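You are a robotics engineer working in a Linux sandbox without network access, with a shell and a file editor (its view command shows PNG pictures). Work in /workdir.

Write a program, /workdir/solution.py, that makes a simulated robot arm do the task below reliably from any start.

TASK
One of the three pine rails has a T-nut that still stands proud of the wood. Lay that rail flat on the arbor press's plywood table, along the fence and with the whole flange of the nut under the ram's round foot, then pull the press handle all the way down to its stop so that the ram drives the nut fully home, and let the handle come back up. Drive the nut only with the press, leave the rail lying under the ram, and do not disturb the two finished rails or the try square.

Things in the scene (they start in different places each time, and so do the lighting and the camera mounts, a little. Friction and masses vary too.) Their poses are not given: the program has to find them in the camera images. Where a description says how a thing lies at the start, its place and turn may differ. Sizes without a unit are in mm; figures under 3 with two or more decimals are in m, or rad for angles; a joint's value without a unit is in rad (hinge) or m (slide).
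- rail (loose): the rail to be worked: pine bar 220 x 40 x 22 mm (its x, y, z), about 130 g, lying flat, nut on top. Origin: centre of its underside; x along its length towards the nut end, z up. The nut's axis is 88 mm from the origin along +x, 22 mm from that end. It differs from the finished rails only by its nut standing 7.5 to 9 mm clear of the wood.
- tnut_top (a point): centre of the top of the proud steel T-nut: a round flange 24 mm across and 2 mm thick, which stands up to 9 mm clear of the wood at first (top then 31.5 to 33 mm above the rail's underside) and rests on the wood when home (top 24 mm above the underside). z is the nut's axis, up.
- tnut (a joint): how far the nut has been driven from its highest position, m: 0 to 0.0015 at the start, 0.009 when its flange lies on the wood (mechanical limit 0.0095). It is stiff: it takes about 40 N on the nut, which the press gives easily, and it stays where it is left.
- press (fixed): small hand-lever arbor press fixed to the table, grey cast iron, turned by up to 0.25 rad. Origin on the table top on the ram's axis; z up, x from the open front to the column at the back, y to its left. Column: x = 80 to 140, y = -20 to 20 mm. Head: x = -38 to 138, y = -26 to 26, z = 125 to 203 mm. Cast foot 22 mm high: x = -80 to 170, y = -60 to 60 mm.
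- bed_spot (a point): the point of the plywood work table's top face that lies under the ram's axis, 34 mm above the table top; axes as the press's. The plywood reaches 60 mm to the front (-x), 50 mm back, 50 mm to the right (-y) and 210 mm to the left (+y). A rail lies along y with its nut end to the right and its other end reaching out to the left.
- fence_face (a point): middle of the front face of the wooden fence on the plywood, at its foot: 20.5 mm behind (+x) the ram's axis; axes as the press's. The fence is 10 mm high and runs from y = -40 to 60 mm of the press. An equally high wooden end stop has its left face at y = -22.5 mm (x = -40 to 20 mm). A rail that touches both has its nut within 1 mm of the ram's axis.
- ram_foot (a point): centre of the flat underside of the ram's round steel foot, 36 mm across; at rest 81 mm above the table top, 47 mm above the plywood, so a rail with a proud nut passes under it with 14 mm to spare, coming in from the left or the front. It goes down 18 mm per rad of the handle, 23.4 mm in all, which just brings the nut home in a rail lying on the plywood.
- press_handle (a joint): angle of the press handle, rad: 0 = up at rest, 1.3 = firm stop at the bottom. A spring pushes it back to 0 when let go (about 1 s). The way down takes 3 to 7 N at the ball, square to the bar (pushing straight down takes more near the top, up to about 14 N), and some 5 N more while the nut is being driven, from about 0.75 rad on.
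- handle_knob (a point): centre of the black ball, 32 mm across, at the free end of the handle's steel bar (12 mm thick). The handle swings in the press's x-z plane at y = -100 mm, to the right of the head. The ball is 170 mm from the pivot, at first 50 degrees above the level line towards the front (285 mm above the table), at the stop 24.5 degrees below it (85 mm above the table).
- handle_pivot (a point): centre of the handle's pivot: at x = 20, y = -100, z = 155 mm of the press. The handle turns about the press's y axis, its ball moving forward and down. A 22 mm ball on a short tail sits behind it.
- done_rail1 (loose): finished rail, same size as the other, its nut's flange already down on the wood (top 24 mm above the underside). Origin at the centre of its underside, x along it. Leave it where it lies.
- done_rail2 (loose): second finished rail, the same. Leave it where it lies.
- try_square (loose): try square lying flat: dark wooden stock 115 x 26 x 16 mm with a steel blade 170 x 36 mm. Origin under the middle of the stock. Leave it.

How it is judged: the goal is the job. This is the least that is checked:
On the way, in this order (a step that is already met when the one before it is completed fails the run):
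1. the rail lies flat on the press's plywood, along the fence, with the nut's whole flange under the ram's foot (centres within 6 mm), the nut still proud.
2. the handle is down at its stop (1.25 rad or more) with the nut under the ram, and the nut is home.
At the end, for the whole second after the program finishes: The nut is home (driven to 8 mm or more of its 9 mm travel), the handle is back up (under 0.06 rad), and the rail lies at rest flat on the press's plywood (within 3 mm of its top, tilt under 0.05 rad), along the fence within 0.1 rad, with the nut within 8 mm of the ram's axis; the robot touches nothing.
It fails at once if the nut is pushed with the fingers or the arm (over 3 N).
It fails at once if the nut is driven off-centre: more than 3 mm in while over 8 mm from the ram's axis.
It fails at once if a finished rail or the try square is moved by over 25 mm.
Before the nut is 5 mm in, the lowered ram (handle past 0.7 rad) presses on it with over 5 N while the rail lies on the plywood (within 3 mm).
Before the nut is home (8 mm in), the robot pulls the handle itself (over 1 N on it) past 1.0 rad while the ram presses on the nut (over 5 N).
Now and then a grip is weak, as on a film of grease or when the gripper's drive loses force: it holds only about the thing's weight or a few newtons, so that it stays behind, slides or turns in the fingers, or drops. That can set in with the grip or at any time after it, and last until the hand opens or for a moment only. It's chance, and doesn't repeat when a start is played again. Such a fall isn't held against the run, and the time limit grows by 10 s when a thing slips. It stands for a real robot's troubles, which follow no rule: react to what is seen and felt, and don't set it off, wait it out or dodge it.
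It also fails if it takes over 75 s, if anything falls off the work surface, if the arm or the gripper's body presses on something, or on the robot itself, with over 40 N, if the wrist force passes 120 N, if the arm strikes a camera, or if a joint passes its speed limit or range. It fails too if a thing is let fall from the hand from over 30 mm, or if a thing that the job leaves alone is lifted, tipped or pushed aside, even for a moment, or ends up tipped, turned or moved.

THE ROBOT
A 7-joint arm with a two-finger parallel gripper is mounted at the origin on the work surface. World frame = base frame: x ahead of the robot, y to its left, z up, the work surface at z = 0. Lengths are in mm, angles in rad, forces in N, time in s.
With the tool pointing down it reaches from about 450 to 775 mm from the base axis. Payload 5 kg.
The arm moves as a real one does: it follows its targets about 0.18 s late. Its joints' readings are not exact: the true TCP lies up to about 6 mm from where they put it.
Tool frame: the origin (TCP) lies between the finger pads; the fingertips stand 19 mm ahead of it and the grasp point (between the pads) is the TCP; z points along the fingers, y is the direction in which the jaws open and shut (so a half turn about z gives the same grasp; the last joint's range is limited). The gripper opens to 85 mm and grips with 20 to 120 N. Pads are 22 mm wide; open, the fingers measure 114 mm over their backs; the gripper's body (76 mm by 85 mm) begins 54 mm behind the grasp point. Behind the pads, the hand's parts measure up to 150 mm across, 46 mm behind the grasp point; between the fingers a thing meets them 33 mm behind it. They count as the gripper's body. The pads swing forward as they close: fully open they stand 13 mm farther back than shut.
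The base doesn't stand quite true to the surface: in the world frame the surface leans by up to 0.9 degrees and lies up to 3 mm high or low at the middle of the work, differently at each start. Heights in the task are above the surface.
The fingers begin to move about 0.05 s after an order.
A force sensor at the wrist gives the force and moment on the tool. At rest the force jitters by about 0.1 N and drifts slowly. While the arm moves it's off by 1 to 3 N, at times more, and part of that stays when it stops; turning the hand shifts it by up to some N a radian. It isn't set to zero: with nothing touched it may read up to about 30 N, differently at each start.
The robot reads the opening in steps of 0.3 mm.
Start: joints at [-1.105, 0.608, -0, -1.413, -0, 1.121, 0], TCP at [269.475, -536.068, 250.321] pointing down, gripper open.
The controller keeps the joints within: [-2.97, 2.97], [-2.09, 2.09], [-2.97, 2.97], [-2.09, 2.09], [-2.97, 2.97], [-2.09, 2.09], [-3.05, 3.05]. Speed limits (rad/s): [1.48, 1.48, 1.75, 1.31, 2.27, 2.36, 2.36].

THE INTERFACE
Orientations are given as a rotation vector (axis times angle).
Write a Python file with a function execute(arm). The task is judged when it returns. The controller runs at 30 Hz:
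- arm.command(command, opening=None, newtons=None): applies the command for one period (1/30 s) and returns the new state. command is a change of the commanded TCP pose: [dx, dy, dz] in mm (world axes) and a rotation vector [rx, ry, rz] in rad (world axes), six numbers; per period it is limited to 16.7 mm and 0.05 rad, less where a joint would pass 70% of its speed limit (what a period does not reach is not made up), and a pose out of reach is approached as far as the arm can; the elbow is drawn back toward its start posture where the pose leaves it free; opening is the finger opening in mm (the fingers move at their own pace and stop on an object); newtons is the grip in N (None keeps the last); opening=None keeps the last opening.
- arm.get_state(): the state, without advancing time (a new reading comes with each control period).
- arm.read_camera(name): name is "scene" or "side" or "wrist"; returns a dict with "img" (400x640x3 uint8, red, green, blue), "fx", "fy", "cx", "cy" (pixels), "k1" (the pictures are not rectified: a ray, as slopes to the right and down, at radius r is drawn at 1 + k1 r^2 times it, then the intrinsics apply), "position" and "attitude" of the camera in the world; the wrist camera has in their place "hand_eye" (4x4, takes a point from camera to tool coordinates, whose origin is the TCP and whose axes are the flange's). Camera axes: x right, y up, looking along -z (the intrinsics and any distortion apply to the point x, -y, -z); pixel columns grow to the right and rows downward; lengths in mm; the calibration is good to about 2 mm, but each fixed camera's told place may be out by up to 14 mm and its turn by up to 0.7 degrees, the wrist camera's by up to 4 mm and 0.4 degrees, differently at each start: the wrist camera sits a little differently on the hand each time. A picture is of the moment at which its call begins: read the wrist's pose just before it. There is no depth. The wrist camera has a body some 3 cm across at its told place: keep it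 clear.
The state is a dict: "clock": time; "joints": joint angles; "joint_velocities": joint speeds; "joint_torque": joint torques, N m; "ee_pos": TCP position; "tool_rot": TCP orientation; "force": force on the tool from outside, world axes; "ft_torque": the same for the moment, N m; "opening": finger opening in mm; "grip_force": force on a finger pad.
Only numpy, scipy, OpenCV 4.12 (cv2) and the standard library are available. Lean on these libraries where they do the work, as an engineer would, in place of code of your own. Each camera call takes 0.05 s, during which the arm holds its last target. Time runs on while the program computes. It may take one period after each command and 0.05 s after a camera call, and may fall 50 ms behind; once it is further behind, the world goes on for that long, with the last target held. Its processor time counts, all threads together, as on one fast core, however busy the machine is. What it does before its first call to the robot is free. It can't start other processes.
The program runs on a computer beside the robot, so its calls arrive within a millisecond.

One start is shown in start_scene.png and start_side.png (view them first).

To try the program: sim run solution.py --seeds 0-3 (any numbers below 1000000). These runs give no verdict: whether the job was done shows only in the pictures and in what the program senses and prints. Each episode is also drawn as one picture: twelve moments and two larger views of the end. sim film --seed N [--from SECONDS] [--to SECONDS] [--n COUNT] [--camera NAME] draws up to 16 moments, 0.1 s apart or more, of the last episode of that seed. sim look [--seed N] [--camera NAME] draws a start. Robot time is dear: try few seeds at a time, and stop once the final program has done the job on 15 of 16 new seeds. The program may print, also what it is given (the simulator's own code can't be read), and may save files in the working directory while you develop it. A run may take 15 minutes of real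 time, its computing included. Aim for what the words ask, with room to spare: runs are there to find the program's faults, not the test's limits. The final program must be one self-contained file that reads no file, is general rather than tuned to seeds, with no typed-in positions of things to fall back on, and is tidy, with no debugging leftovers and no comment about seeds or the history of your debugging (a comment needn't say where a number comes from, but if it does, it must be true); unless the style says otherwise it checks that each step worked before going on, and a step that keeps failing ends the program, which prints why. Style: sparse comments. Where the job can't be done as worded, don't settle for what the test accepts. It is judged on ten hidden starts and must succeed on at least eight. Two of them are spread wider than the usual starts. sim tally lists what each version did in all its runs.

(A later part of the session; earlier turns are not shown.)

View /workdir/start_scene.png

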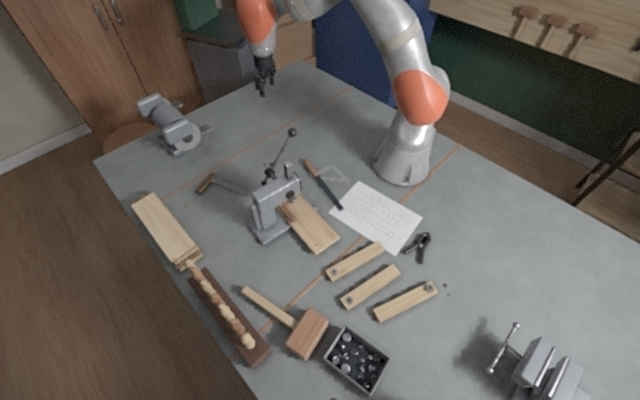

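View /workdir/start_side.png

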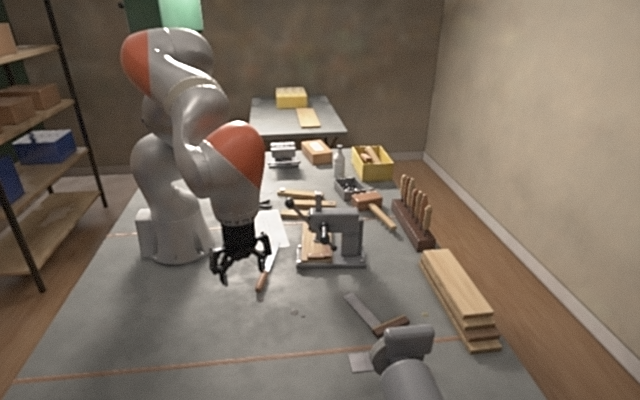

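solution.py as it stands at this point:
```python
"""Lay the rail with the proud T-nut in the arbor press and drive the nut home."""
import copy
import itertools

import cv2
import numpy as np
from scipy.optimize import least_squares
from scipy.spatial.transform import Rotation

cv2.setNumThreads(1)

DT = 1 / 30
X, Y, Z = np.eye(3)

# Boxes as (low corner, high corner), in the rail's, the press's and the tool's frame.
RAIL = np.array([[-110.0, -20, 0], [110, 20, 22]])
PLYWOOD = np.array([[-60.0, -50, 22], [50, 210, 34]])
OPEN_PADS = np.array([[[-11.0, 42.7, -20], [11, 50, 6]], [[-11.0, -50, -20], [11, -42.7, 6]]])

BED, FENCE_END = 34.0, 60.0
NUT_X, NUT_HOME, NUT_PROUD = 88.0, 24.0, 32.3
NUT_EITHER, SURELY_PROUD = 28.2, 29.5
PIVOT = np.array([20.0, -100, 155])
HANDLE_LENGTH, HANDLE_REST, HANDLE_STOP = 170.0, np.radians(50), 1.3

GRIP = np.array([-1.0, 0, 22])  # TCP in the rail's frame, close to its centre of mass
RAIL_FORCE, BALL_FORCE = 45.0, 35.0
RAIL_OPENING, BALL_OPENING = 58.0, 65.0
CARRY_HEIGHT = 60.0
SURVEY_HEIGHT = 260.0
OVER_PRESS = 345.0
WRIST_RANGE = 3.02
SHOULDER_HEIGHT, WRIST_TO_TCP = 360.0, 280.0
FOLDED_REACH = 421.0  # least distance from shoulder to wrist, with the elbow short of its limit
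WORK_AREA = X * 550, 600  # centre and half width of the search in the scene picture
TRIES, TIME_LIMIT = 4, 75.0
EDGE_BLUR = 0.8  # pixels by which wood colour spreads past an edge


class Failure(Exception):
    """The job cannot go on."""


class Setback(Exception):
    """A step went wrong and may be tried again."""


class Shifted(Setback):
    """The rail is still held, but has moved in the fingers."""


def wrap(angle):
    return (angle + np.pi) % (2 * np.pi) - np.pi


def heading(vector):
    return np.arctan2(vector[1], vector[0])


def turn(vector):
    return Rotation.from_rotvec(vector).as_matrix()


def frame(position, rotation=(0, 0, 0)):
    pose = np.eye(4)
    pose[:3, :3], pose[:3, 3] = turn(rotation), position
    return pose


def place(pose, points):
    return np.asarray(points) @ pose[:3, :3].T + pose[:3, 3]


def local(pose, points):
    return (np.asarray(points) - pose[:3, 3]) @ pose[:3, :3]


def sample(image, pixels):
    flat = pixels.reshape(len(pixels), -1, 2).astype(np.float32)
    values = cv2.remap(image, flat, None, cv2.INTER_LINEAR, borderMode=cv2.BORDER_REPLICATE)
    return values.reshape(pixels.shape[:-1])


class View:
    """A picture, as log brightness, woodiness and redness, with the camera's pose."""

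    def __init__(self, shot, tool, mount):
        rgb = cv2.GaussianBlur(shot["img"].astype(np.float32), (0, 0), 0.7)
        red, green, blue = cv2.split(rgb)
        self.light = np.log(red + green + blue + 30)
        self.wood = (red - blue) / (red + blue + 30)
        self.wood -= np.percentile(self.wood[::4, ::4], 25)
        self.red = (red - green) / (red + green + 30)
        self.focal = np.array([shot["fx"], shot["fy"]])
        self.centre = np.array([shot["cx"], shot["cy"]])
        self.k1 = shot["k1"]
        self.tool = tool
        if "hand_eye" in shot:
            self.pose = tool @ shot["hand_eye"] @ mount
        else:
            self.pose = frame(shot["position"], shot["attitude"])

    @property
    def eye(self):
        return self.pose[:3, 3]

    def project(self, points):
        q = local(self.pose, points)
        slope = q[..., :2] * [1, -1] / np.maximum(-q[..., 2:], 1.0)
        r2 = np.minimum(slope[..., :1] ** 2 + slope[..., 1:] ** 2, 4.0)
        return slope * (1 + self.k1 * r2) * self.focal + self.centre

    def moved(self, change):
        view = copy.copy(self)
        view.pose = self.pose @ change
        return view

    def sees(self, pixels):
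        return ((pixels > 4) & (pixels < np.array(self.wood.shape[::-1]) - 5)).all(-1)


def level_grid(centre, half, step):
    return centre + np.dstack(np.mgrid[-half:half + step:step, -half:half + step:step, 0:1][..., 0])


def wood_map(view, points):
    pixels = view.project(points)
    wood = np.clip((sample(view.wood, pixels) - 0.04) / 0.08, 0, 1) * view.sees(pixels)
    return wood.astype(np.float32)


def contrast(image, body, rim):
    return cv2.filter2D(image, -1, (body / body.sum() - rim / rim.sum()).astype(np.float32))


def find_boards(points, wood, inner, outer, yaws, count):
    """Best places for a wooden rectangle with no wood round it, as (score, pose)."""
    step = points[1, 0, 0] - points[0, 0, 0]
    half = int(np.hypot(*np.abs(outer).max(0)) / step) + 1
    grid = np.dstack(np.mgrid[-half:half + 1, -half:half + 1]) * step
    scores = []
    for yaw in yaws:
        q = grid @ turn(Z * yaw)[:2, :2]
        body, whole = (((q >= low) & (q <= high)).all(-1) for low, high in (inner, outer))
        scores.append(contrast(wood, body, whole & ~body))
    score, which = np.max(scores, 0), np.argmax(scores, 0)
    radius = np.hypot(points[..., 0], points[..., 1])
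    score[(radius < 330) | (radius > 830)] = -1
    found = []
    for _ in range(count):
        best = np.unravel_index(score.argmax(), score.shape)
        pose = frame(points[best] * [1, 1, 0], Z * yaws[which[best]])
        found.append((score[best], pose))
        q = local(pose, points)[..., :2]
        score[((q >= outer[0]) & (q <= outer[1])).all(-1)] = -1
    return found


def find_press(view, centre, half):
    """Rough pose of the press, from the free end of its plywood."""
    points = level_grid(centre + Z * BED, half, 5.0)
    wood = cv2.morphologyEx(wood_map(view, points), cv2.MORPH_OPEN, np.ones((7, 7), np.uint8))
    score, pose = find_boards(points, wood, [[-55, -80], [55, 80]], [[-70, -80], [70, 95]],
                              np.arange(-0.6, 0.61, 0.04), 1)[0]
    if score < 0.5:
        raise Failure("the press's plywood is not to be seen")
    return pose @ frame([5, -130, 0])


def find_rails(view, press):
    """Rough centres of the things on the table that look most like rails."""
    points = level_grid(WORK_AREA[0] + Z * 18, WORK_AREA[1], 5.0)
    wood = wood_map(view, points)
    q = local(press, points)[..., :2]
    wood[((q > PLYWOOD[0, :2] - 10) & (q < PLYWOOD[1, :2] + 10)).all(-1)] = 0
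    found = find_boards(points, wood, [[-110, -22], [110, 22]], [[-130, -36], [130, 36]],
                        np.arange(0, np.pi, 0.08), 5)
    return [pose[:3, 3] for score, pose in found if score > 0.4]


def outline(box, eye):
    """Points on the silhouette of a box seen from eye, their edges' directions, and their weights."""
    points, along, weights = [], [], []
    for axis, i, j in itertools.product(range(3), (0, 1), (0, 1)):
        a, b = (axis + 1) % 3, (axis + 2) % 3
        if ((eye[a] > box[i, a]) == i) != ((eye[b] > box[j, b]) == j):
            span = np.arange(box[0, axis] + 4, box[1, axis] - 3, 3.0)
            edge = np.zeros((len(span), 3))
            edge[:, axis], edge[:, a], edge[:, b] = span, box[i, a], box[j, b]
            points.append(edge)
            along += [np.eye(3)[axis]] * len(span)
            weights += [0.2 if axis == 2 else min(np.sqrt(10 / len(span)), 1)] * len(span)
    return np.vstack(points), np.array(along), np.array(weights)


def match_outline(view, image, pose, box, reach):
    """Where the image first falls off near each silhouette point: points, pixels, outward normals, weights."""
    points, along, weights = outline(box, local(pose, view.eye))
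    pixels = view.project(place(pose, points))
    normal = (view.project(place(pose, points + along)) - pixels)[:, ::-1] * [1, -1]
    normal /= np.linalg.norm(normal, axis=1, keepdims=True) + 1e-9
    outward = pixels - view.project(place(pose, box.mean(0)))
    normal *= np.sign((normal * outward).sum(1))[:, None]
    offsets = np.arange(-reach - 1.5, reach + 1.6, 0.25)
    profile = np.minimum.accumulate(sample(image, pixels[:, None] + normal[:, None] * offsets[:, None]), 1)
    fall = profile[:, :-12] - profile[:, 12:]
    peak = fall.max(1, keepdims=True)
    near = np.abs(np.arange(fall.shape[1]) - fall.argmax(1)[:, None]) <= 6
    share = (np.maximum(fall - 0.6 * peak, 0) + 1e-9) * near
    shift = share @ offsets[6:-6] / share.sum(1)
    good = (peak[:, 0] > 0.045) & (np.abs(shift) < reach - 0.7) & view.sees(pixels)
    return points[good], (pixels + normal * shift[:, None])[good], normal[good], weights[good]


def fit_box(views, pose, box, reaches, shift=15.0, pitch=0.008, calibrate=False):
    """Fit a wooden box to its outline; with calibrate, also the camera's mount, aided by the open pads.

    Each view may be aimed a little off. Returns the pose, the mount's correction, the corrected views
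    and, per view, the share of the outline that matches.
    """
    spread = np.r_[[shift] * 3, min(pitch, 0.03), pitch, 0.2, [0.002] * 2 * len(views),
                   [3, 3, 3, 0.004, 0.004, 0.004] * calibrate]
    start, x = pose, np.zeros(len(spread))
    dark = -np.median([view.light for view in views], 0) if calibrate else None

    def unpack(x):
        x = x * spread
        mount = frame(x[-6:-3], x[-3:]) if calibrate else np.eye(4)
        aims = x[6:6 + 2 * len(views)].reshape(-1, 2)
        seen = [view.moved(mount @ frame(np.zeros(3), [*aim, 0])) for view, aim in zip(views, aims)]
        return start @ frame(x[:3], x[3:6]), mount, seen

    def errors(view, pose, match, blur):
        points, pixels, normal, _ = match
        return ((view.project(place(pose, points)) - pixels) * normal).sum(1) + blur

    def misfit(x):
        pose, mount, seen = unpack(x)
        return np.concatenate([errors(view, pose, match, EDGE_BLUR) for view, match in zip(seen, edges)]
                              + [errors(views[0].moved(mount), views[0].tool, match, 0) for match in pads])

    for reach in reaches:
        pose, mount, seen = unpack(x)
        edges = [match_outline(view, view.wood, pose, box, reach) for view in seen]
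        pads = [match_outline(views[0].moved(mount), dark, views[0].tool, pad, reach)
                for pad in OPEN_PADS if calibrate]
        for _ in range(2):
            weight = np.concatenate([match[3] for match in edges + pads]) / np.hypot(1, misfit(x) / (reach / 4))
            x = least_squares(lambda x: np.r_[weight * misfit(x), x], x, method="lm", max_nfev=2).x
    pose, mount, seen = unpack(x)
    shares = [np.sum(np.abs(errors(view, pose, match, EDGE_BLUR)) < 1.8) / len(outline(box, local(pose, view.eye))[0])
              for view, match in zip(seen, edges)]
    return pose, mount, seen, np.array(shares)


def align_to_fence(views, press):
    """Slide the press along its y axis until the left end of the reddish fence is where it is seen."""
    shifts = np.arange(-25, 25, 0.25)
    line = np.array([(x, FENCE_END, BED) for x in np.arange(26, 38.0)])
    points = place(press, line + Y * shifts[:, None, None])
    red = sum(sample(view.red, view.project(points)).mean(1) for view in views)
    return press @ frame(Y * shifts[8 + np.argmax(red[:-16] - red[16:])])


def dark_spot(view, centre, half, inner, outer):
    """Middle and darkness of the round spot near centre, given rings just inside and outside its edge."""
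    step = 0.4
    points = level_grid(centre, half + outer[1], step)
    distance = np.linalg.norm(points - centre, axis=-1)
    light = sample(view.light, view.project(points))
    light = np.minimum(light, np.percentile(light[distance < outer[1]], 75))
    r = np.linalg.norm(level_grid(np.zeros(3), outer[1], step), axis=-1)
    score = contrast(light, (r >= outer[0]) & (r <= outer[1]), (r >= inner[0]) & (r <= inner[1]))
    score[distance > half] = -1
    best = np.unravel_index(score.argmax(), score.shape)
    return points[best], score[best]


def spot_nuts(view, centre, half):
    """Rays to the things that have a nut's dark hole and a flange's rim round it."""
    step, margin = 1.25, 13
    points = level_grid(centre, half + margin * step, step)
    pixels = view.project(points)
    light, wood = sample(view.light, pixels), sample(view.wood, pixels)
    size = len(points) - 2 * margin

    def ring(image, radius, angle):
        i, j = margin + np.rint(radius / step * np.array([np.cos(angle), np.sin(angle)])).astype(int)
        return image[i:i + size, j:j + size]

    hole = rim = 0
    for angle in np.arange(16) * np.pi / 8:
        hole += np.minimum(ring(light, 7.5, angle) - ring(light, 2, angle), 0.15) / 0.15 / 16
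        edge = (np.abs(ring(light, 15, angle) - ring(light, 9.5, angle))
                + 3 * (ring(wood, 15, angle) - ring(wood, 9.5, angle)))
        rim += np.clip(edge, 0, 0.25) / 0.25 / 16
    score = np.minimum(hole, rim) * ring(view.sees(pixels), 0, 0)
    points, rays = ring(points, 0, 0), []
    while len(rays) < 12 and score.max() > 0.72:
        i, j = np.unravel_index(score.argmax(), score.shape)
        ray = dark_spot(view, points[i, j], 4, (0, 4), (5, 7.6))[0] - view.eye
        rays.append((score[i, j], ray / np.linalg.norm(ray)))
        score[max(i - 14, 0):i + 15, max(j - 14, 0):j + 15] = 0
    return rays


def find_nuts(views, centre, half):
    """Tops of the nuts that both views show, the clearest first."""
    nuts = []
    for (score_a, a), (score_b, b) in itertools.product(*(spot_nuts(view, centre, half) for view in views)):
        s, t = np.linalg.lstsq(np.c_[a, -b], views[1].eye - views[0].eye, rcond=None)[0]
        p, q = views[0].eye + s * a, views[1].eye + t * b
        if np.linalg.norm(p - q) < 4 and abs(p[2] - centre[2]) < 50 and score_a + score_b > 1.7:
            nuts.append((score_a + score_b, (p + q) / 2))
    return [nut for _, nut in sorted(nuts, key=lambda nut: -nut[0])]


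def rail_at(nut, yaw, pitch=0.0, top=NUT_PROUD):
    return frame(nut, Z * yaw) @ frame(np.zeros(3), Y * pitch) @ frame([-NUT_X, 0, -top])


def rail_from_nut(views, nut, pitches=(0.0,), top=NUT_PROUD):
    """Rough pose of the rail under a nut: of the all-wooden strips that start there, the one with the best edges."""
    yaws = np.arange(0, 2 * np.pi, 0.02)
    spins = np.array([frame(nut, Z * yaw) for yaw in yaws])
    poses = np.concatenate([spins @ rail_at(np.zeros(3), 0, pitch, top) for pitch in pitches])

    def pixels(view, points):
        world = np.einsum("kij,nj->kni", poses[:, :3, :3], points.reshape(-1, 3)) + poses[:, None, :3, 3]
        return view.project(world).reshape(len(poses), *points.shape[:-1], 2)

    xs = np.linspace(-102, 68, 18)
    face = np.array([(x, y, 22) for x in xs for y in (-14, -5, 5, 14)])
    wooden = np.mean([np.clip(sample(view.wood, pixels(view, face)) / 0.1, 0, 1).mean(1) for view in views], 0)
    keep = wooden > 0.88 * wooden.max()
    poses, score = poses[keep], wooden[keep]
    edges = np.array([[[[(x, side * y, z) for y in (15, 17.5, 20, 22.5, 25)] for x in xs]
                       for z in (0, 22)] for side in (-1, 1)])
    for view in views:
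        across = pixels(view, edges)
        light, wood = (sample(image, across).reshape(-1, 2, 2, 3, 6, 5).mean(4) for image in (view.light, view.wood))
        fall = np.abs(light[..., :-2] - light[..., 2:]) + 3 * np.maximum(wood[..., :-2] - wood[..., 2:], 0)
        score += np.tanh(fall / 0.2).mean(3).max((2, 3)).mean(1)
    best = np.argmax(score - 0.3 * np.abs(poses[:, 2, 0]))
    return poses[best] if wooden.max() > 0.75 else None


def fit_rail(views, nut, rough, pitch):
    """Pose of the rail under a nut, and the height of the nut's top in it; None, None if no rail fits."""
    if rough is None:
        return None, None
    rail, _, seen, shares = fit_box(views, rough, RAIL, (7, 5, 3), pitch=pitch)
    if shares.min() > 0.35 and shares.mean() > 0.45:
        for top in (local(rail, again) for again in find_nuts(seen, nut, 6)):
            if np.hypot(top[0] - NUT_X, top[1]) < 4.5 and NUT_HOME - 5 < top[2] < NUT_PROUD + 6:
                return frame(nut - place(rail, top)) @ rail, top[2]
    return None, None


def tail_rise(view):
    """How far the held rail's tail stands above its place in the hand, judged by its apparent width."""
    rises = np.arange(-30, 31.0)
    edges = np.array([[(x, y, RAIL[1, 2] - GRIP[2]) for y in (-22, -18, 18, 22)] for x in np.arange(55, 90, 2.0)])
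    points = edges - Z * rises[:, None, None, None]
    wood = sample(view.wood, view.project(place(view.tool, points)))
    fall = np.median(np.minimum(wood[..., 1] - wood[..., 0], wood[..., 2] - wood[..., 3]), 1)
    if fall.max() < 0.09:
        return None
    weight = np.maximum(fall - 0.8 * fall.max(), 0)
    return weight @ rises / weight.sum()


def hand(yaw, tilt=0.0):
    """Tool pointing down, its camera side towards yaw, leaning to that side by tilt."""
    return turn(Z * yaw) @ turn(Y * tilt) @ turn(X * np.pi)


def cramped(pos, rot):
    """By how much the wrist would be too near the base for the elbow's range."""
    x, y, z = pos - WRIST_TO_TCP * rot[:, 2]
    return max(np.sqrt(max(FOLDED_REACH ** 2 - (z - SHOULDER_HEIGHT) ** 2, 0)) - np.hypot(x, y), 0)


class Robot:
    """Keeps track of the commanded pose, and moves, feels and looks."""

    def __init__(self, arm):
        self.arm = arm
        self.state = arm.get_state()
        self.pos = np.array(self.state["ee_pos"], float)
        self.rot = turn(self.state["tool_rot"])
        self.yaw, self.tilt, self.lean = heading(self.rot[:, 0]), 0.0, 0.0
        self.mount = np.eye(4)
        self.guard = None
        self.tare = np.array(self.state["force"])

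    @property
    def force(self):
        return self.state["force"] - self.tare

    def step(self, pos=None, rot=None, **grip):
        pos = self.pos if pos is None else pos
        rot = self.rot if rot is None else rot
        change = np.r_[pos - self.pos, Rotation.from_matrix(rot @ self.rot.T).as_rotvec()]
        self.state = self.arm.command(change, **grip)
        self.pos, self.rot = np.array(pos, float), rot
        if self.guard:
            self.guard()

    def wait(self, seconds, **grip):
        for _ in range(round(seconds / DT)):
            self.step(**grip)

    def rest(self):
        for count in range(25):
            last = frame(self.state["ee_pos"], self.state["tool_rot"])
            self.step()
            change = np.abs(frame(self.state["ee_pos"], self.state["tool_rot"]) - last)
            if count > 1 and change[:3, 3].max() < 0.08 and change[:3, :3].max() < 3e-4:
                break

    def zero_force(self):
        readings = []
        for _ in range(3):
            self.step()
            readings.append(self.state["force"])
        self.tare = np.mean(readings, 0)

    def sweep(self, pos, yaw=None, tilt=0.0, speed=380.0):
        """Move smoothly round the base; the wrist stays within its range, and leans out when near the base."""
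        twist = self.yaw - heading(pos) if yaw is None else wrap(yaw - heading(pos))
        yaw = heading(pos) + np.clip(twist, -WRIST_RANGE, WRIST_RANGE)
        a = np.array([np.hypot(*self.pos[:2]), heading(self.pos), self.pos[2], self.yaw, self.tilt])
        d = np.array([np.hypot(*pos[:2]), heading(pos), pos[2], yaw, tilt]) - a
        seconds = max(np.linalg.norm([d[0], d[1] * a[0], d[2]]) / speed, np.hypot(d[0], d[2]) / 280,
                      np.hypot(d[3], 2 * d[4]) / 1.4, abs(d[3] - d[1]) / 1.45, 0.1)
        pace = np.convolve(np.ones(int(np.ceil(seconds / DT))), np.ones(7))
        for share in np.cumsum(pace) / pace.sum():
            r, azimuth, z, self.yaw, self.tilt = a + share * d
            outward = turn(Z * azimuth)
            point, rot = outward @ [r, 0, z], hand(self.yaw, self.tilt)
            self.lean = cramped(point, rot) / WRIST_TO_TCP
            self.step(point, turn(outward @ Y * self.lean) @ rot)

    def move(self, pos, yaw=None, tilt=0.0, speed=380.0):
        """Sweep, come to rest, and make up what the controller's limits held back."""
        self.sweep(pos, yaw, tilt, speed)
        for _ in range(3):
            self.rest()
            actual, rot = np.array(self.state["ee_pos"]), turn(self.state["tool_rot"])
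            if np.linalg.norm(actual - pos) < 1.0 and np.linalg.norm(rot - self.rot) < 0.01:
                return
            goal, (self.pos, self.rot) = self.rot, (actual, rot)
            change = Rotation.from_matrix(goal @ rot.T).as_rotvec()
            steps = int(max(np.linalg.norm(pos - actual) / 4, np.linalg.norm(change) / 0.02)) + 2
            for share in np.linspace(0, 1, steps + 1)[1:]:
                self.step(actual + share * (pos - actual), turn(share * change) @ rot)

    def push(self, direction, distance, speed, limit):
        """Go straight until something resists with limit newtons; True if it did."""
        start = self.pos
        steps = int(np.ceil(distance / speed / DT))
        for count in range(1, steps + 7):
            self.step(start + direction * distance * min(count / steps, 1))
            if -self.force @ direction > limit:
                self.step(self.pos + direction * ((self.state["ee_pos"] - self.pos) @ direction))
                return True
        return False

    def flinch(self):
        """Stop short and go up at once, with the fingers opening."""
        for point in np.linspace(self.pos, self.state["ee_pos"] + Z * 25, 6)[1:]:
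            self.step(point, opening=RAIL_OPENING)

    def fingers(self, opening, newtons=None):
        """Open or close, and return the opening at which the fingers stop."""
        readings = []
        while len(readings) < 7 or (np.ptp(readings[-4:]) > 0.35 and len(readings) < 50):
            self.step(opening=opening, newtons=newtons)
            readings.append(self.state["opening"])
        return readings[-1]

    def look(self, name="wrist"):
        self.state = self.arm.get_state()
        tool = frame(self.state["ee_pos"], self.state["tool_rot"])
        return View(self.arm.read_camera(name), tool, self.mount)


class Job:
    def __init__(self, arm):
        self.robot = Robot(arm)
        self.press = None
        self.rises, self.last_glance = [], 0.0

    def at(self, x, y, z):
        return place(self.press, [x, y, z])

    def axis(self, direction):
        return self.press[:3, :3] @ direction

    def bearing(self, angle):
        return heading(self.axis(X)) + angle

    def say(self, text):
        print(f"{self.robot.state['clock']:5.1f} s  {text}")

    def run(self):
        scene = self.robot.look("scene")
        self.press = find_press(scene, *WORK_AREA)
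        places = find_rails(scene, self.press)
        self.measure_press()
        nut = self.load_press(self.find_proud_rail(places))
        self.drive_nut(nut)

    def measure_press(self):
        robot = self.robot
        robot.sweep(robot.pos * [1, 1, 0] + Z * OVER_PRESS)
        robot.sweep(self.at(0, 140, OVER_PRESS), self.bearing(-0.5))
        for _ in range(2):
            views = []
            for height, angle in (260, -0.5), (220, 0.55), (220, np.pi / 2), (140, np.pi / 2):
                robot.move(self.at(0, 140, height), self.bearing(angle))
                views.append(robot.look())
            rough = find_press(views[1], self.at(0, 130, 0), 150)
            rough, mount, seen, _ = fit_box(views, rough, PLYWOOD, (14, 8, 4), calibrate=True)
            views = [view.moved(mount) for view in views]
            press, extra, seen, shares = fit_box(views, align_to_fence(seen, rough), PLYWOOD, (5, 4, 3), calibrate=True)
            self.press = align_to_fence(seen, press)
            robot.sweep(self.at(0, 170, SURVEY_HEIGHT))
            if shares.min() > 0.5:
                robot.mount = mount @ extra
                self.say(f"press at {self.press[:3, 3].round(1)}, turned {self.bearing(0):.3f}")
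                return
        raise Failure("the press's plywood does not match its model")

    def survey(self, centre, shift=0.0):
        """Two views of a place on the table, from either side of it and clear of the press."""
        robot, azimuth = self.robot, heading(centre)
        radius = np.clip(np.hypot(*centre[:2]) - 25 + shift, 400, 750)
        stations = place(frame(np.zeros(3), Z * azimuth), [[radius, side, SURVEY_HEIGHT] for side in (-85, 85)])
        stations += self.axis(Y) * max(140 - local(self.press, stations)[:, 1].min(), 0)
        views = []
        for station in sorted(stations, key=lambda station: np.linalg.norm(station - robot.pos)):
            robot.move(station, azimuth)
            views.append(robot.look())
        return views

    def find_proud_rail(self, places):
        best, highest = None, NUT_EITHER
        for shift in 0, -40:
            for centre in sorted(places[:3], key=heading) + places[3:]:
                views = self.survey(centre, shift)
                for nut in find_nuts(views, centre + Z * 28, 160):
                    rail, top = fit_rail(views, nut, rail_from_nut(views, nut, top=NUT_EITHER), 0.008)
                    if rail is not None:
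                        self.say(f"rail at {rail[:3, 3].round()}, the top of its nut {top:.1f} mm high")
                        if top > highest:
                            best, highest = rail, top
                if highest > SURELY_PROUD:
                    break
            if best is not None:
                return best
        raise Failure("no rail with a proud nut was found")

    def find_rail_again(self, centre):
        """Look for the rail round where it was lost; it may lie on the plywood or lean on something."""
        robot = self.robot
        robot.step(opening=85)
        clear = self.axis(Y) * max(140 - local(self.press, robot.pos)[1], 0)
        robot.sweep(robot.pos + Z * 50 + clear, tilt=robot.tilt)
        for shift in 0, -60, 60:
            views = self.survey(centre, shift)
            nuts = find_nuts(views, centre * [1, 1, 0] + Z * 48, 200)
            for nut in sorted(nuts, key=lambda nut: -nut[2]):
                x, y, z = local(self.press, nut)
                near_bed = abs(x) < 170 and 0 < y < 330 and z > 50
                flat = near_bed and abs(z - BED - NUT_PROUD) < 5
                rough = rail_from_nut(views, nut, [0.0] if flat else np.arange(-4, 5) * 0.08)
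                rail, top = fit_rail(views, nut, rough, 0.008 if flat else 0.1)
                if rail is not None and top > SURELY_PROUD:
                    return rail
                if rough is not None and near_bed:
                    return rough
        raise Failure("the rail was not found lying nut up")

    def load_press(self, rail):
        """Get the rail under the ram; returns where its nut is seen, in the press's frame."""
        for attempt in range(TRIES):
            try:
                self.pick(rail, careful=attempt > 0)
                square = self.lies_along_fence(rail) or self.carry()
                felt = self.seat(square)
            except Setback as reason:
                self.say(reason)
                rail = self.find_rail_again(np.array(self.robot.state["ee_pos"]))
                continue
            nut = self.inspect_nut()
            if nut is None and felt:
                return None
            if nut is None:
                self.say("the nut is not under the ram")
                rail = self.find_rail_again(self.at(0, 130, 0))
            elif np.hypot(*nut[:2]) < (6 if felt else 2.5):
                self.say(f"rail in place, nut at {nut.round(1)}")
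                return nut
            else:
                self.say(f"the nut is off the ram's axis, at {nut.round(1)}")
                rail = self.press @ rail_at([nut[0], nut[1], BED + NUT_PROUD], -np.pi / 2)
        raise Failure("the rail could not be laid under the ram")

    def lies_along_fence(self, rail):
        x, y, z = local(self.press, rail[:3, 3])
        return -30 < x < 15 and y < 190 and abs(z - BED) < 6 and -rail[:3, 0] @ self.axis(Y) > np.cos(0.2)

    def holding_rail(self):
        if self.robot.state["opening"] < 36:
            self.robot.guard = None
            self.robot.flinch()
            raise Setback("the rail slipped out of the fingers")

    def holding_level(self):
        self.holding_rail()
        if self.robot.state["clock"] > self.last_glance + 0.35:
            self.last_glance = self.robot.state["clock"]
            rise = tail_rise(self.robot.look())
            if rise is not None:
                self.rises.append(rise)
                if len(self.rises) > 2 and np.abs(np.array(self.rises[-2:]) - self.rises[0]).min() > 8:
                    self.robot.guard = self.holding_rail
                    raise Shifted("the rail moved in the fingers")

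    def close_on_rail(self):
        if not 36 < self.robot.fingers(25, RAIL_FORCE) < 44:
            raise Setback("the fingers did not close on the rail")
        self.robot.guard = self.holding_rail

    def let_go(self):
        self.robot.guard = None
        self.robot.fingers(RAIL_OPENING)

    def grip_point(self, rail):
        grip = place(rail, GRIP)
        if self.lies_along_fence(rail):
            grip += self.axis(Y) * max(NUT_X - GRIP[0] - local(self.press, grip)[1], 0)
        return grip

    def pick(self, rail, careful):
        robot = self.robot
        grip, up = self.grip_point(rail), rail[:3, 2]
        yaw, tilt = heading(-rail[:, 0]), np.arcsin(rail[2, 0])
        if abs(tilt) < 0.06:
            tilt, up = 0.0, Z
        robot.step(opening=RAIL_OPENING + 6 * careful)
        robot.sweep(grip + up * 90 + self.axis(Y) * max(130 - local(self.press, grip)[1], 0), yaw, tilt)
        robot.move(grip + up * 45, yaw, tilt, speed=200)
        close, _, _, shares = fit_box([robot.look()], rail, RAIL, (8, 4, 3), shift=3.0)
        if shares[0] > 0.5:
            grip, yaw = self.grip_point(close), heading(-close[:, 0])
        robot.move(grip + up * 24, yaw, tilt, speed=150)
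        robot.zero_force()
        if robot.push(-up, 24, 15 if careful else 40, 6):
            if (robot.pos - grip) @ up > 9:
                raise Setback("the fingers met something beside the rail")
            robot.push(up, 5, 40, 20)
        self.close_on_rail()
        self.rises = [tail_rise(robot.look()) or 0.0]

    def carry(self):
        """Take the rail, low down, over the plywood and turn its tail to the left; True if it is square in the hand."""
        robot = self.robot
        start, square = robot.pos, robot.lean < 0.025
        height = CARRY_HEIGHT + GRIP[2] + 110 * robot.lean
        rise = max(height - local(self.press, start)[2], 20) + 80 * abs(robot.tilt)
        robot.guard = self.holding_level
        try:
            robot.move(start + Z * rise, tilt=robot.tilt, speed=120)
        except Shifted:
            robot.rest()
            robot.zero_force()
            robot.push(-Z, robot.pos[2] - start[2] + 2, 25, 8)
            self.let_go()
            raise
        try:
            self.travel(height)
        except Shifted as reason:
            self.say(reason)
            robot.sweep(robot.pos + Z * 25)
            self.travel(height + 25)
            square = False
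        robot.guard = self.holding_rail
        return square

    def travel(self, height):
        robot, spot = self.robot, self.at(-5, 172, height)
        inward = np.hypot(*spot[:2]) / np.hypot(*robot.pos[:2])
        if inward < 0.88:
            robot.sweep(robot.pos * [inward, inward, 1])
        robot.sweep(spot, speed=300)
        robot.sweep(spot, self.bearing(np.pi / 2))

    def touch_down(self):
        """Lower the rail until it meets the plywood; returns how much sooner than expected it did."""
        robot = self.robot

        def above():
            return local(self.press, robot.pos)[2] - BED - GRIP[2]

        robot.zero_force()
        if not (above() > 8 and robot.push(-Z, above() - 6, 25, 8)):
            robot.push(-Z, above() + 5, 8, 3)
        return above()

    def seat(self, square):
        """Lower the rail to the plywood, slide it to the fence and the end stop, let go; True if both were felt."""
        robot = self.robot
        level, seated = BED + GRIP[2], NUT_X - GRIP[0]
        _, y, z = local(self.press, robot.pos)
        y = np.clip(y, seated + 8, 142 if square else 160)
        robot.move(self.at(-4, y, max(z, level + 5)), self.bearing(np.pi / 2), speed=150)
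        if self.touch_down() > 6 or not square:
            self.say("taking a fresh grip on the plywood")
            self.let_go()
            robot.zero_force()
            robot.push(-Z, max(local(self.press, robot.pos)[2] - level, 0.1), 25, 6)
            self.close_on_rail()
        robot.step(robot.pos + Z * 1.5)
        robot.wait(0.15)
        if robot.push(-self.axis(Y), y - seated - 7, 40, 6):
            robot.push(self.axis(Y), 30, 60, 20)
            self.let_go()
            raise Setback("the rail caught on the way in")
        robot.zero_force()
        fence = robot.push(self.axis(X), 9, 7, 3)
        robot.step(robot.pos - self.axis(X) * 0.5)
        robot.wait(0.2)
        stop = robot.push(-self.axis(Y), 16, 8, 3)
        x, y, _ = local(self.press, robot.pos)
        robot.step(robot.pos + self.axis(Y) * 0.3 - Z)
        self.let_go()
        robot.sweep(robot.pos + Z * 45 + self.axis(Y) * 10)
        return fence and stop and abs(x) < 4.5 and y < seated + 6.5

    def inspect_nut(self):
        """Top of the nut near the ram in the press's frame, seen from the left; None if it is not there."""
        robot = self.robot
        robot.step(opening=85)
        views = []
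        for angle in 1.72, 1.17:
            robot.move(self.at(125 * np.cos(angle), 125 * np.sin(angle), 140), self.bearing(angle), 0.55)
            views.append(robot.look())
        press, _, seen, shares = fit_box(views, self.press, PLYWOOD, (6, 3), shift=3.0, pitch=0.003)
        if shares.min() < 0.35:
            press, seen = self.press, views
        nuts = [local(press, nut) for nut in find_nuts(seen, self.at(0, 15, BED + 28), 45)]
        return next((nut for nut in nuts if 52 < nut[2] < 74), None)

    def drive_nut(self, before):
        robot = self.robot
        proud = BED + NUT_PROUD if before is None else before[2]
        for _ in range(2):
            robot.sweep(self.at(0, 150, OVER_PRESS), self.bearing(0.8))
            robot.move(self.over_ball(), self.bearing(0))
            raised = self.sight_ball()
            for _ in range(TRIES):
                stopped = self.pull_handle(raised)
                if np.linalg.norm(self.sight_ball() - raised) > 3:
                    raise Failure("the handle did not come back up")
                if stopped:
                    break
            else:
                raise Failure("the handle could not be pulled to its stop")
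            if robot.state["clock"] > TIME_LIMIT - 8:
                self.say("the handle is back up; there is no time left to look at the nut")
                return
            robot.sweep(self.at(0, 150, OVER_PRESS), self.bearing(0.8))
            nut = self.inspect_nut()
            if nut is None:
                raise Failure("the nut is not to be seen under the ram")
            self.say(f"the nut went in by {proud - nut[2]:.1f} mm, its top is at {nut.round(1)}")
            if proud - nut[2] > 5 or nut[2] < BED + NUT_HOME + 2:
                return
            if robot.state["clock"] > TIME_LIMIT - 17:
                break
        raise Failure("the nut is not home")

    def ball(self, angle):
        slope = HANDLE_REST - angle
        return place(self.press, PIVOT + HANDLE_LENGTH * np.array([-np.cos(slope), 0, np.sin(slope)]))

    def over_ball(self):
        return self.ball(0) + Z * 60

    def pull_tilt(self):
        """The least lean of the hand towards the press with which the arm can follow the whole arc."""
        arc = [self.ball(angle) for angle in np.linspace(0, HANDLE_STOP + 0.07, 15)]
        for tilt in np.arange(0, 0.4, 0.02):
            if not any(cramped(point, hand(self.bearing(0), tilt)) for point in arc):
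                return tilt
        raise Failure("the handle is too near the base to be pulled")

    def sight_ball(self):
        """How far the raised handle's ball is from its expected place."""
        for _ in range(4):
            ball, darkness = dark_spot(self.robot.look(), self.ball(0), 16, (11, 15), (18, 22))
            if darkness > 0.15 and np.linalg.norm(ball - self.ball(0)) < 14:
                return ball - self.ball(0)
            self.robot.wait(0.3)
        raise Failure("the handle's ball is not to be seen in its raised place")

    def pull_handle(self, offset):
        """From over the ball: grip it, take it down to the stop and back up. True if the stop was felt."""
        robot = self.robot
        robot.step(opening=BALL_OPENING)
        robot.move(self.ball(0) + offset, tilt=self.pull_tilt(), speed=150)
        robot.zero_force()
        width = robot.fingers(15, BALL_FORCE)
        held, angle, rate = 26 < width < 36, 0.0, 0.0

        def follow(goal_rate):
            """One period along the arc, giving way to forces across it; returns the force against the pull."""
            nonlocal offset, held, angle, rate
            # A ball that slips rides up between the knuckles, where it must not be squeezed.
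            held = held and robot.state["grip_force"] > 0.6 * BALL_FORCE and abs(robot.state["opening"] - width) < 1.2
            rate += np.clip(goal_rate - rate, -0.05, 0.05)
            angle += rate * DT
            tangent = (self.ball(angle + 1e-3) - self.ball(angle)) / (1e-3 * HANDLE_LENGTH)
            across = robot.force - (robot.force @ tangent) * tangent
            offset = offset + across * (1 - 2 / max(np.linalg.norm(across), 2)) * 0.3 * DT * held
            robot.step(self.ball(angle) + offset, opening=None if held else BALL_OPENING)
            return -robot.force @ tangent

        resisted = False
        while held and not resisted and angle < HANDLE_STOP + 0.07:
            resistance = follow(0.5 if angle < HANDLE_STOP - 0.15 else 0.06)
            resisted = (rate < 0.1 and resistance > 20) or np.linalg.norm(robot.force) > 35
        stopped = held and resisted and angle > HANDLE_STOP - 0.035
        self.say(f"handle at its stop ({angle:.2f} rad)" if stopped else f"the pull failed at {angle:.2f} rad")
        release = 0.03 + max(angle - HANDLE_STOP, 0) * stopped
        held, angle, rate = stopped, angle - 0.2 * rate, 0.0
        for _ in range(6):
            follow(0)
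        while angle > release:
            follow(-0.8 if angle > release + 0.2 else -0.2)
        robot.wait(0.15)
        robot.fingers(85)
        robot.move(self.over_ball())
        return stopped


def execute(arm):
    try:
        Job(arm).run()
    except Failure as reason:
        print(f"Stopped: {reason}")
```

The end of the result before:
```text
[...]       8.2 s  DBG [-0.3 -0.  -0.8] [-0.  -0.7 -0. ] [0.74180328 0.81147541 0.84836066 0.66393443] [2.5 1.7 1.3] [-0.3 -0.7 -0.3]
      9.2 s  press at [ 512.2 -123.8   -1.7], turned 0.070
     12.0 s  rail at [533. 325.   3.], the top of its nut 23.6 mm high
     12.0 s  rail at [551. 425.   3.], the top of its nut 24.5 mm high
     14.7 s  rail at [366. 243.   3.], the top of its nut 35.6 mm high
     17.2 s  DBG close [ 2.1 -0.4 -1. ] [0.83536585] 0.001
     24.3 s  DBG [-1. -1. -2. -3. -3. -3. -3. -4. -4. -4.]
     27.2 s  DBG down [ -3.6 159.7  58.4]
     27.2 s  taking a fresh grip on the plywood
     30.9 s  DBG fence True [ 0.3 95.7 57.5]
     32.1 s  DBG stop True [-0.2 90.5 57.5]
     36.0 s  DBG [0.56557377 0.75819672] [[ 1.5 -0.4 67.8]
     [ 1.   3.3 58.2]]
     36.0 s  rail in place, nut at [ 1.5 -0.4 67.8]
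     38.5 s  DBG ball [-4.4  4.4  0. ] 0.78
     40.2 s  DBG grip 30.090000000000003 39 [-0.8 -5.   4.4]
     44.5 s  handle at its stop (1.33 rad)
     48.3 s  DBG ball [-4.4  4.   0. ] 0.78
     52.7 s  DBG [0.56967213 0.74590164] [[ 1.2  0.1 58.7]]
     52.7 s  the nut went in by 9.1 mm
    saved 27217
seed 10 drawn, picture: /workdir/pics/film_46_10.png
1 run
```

```bash
cd /workdir; python3 - <<'E'
exec(open('dev/ed.py').read())
sub('''            if nut is None and felt:
''','''            if nut is None and felt:
                self.say("rail felt against the fence and the end stop, though its nut is not seen")
''')
save()
E
sim run solution.py --seeds 100-107
```

```text
seed 100: ran (53.21 s, 1.23 s of it while the program computed)
  peaks (forces smoothed over 0.04 s; joint_speed as a share of its limit): {'wrist_N': 26.8, 'joint_speed': 0.68}
  printed:
      8.9 s  press at [ 479.6 -333.1   -0.6], turned 0.227
     12.1 s  rail at [492. 131.   0.], the top of its nut 22.9 mm high
     12.1 s  rail at [589. 284.   3.], the top of its nut 28.1 mm high
     15.1 s  rail at [591. 283.  -2.], the top of its nut 34.8 mm high
     35.1 s  rail in place, nut at [ 0.6 -1.7 66.8]
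     43.6 s  handle at its stop (1.33 rad)
     51.9 s  the nut went in by 8.1 mm, its top is at [ 0.9 -1.  58.8]
seed 101: ran (52.09 s, 1.32 s of it while the program computed)
  peaks (forces smoothed over 0.04 s; joint_speed as a share of its limit): {'wrist_N': 28.08, 'joint_speed': 0.68}
  printed:
      9.4 s  press at [ 594.1 -153.8   -3.1], turned 0.049
     12.3 s  rail at [514. 156.  -1.], the top of its nut 23.2 mm high
     14.7 s  rail at [515. 402.  -3.], the top of its nut 30.9 mm high
     14.7 s  rail at [517. 156.  -1.], the top of its nut 24.3 mm high
     14.7 s  rail at [570. 300.  -2.], the top of its nut 22.9 mm high
     33.9 s  rail in place, nut at [-0.2 -1.6 68.2]
     42.4 s  handle at its stop (1.33 rad)
     50.7 s  the nut went in by 8.3 mm, its top is at [-0.1  0.7 59.9]
seed 102: ran (50.53 s, 1.28 s of it while the program computed)
  peaks (forces smoothed over 0.04 s; joint_speed as a share of its limit): {'wrist_N': 27.5, 'joint_speed': 0.67}
  printed:
      9.5 s  press at [ 528.1 -129.3   -3.5], turned -0.098
     12.3 s  rail at [451. 271.   1.], the top of its nut 24.9 mm high
     12.3 s  rail at [504. 400.   2.], the top of its nut 24.1 mm high
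     12.3 s  rail at [576. 225.   0.], the top of its nut 32.9 mm high
     32.4 s  rail in place, nut at [ 1.2  0.1 68.6]
     40.9 s  handle at its stop (1.33 rad)
     49.2 s  the nut went in by 12.1 mm, its top is at [ 1.7 -7.8 56.6]
seed 103: ran (54.08 s, 1.36 s of it while the program computed)
  peaks (forces smoothed over 0.04 s; joint_speed as a share of its limit): {'wrist_N': 27.28, 'joint_speed': 0.69}
  printed:
      9.4 s  press at [ 648.7 -151.    -3.5], turned -0.080
     12.2 s  rail at [492. 173.  -1.], the top of its nut 24.5 mm high
     12.2 s  rail at [539. 266.  -1.], the top of its nut 24.4 mm high
     14.6 s  rail at [493. 172.  -2.], the top of its nut 27.0 mm high
     14.6 s  rail at [539. 266.  -2.], the top of its nut 25.1 mm high
     17.0 s  rail at [455. 386.  -0.], the top of its nut 31.2 mm high
     17.0 s  rail at [539. 268.   1.], the top of its nut 24.9 mm high
     35.7 s  rail in place, nut at [ 0.8 -0.  66.9]
     44.3 s  handle at its stop (1.33 rad)
     52.7 s  the nut went in by 7.9 mm, its top is at [ 1.1  0.8 59.1]
seed 104: ran (50.69 s, 0.78 s of it while the program computed)
  peaks (forces smoothed over 0.04 s; joint_speed as a share of its limit): {'wrist_N': 27.27, 'joint_speed': 0.69}
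  printed:
      9.2 s  press at [632.7 -79.5  -2.6], turned -0.187
     11.8 s  rail at [401. 289.   1.], the top of its nut 33.6 mm high
     11.8 s  rail at [469. 172.   3.], the top of its nut 22.4 mm high
     32.1 s  rail in place, nut at [ 1.7  1.4 68.8]
     40.6 s  handle at its stop (1.33 rad)
     49.3 s  the nut went in by 9.2 mm, its top is at [ 1.5  1.3 59.6]
seed 105: ran (55.83 s, 1.32 s of it while the program computed)
  peaks (forces smoothed over 0.04 s; joint_speed as a share of its limit): {'wrist_N': 29.08, 'joint_speed': 0.68}
  printed:
      9.6 s  press at [ 553.  -106.7    1.7], turned 0.010
     12.4 s  rail at [493. 177.   4.], the top of its nut 23.0 mm high
     14.8 s  rail at [496. 177.   4.], the top of its nut 24.1 mm high
     14.8 s  rail at [543. 289.   2.], the top of its nut 25.3 mm high
     17.5 s  rail at [364. 424.   5.], the top of its nut 31.8 mm high
     37.7 s  rail in place, nut at [ 1.6 -1.5 67.3]
     46.2 s  handle at its stop (1.33 rad)
     54.5 s  the nut went in by 8.7 mm, its top is at [ 1.6 -0.1 58.6]
seed 106: ran (48.86 s, 1.32 s of it while the program computed)
  peaks (forces smoothed over 0.04 s; joint_speed as a share of its limit): {'wrist_N': 28.39, 'joint_speed': 0.68}
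  printed:
      9.3 s  press at [ 587.9 -220.2   -1.1], turned 0.158
     12.4 s  rail at [519. 414.   3.], the top of its nut 24.8 mm high
     12.4 s  rail at [600. 254.   3.], the top of its nut 24.3 mm high
     12.4 s  rail at [418. 207.   4.], the top of its nut 34.4 mm high
     30.7 s  rail in place, nut at [ 1.5 -0.  67.8]
     39.2 s  handle at its stop (1.33 rad)
     47.5 s  the nut went in by 9.0 mm, its top is at [ 1.3  0.1 58.8]
seed 107: ran (53.43 s, 1.32 s of it while the program computed)
  peaks (forces smoothed over 0.04 s; joint_speed as a share of its limit): {'wrist_N': 27.13, 'joint_speed': 0.67}
  printed:
      9.4 s  press at [ 495.3 -179.8   -0.6], turned 0.090
     12.3 s  rail at [398. 318.  -2.], the top of its nut 26.6 mm high
     12.3 s  rail at [502. 211.   2.], the top of its nut 29.5 mm high
     35.4 s  rail in place, nut at [-3.3  0.5 67.5]
     43.8 s  handle at its stop (1.33 rad)
     52.1 s  the nut went in by 8.9 mm, its top is at [-3.5  0.8 58.6]
seed 100 drawn, picture: /workdir/pics/film_54_100.png
seed 101 drawn, picture: /workdir/pics/film_54_101.png
seed 102 drawn, picture: /workdir/pics/film_54_102.png
seed 103 drawn, picture: /workdir/pics/film_54_103.png
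seed 104 drawn, picture: /workdir/pics/film_54_104.png
seed 105 drawn, picture: /workdir/pics/film_54_105.png
seed 106 drawn, picture: /workdir/pics/film_54_106.png
seed 107 drawn, picture: /workdir/pics/film_54_107.png
8 run
```

```bash
cd /workdir; python3 - <<'E'
import cv2,numpy as np
I=[cv2.imread(f'pics/film_54_{s}.png')[675:,:600] for s in range(100,108)]
cv2.imwrite('m.png',np.vstack([np.hstack(I[:3]),np.hstack(I[3:6]),np.hstack(I[6:]+[I[0]*0])]))
E
cat dev/v_dbg.py dev/harness.py > dev/run.py; sim run dev/run.py --seeds 100,102,107
```

View /workdir/m.png

```text
seed 100: ran (52.38 s, 0.86 s of it while the program computed)
  peaks (forces smoothed over 0.04 s; joint_speed as a share of its limit): {'wrist_N': 26.75, 'joint_speed': 0.68}
  printed:
      7.4 s  DBG [-0.2 -0.1  0.2] [-0.   0.5 -0. ] [0.7295082  0.77868852 0.87704918 0.70901639] [ 0.6  4.7 -0.6] [-0.1  0.7 -0.3]
      8.4 s  press at [ 479.6 -333.2   -0.5], turned 0.227
     11.7 s  rail at [492. 131.   0.], the top of its nut 22.9 mm high
     11.7 s  rail at [589. 284.   1.], the top of its nut 28.4 mm high
     14.7 s  rail at [591. 283.  -2.], the top of its nut 34.0 mm high
     16.8 s  DBG close [-1.5  0.5 -1.1] [0.8597561] 0.002
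     23.3 s  DBG [-2. -2. -2. -3. -3. -3. -3. -3. -3. -3. -4. -4.]
     26.3 s  DBG down [ -3.8 141.9  59.2]
     28.8 s  DBG fence True [ 0.7 95.9 60.7]
     30.1 s  DBG stop True [ 0.2 88.5 60.7]
     34.3 s  DBG [0.6557377  0.68032787] [[ 0.7 -1.6 66.9]]
     34.3 s  rail in place, nut at [ 0.7 -1.6 66.9]
     36.8 s  DBG ball [-0.8  1.2  0. ] 0.62
     38.4 s  DBG grip 30.090000000000003 39 [-0.7 -1.   3.5]
     42.7 s  handle at its stop (1.33 rad)
     46.5 s  DBG ball [-0.8  1.2  0. ] 0.63
     51.0 s  DBG [0.64754098 0.68442623] [[ 0.8 -0.8 58.8]]
     51.0 s  the nut went in by 8.1 mm
    saved 29215
seed 102: ran (49.97 s, 0.72 s of it while the program computed)
  peaks (forces smoothed over 0.04 s; joint_speed as a share of its limit): {'wrist_N': 27.95, 'joint_speed': 0.68}
  printed:
      7.9 s  DBG [-0.2  0.1 -0.3] [ 0.  -0.2 -0. ] [0.75       0.77459016 0.87704918 0.65163934] [ 0.8 -1.6  1.7] [ 0.1 -0.5 -0.1]
      8.9 s  press at [ 528.  -129.4   -3.6], turned -0.098
     11.7 s  rail at [452. 271.   1.], the top of its nut 24.9 mm high
     11.7 s  rail at [504. 400.   1.], the top of its nut 24.6 mm high
     11.7 s  rail at [576. 225.   1.], the top of its nut 32.5 mm high
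     15.2 s  DBG close [ 3.   0.5 -1.4] [0.81097561] -0.001
     21.6 s  DBG [-0. -0. -1. -1. -1. -1. -1. -1. -1. -1. -1. -2. -1.]
     24.5 s  DBG down [ -3.8 141.6  55.8]
     26.7 s  DBG fence True [-1.6 95.6 57.3]
     27.9 s  DBG stop True [-2.1 90.2 57.3]
     31.8 s  DBG [0.57377049 0.78688525] [[ 1.  -0.6 68.4]]
     31.8 s  rail in place, nut at [ 1.  -0.6 68.4]
     34.4 s  DBG ball [-5.6  5.6  0. ] 0.83
     36.0 s  DBG grip 30.090000000000003 39 [-2.3  0.9  5.5]
     40.4 s  handle at its stop (1.33 rad)
     44.1 s  DBG ball [-6.   5.6  0. ] 0.83
     48.6 s  DBG [0.59016393 0.76639344] [[ 1.7 -7.3 56.8]]
     48.6 s  the nut went in by 11.5 mm
    saved 17566
seed 107: ran (53.06 s, 0.91 s of it while the program computed)
  peaks (forces smoothed over 0.04 s; joint_speed as a share of its limit): {'wrist_N': 27.24, 'joint_speed': 0.67}
  printed:
      8.0 s  DBG [ 0.1 -0.1  0. ] [-0.  1. -0.] [0.72131148 0.79508197 0.86885246 0.69672131] [-1.  -0.4  0.3] [-0.1 -0.2 -0.1]
      8.9 s  press at [ 495.3 -179.8   -0.7], turned 0.091
     11.9 s  rail at [398. 318.  -3.], the top of its nut 26.6 mm high
     11.9 s  rail at [502. 211.   2.], the top of its nut 29.7 mm high
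     15.4 s  DBG close [ 1.6  0.3 -5.1] [0.76219512] -0.003
     24.1 s  DBG [0.]
     27.0 s  DBG down [ -3.9 142.   56. ]
     29.9 s  DBG fence True [ 3.2 96.  57.5]
     31.1 s  DBG stop True [ 2.7 90.4 57.5]
     35.0 s  DBG [0.63934426 0.80327869] [[-2.7  0.8 67.7]]
     35.0 s  rail in place, nut at [-2.7  0.8 67.7]
     37.5 s  DBG ball [-4.   3.6  0. ] 0.84
     39.1 s  DBG grip 30.090000000000003 39 [-1.6 -1.2  4.6]
     43.4 s  handle at its stop (1.33 rad)
     47.2 s  DBG ball [-4.   3.6  0. ] 0.82
     51.7 s  DBG [0.61885246 0.79918033] [[-3.2  0.7 58.5]]
     51.7 s  the nut went in by 9.2 mm
    saved 6018
seed 100 drawn, picture: /workdir/pics/film_57_100.png
seed 102 drawn, picture: /workdir/pics/film_57_102.png
seed 107 drawn, picture: /workdir/pics/film_57_107.png
3 run
```

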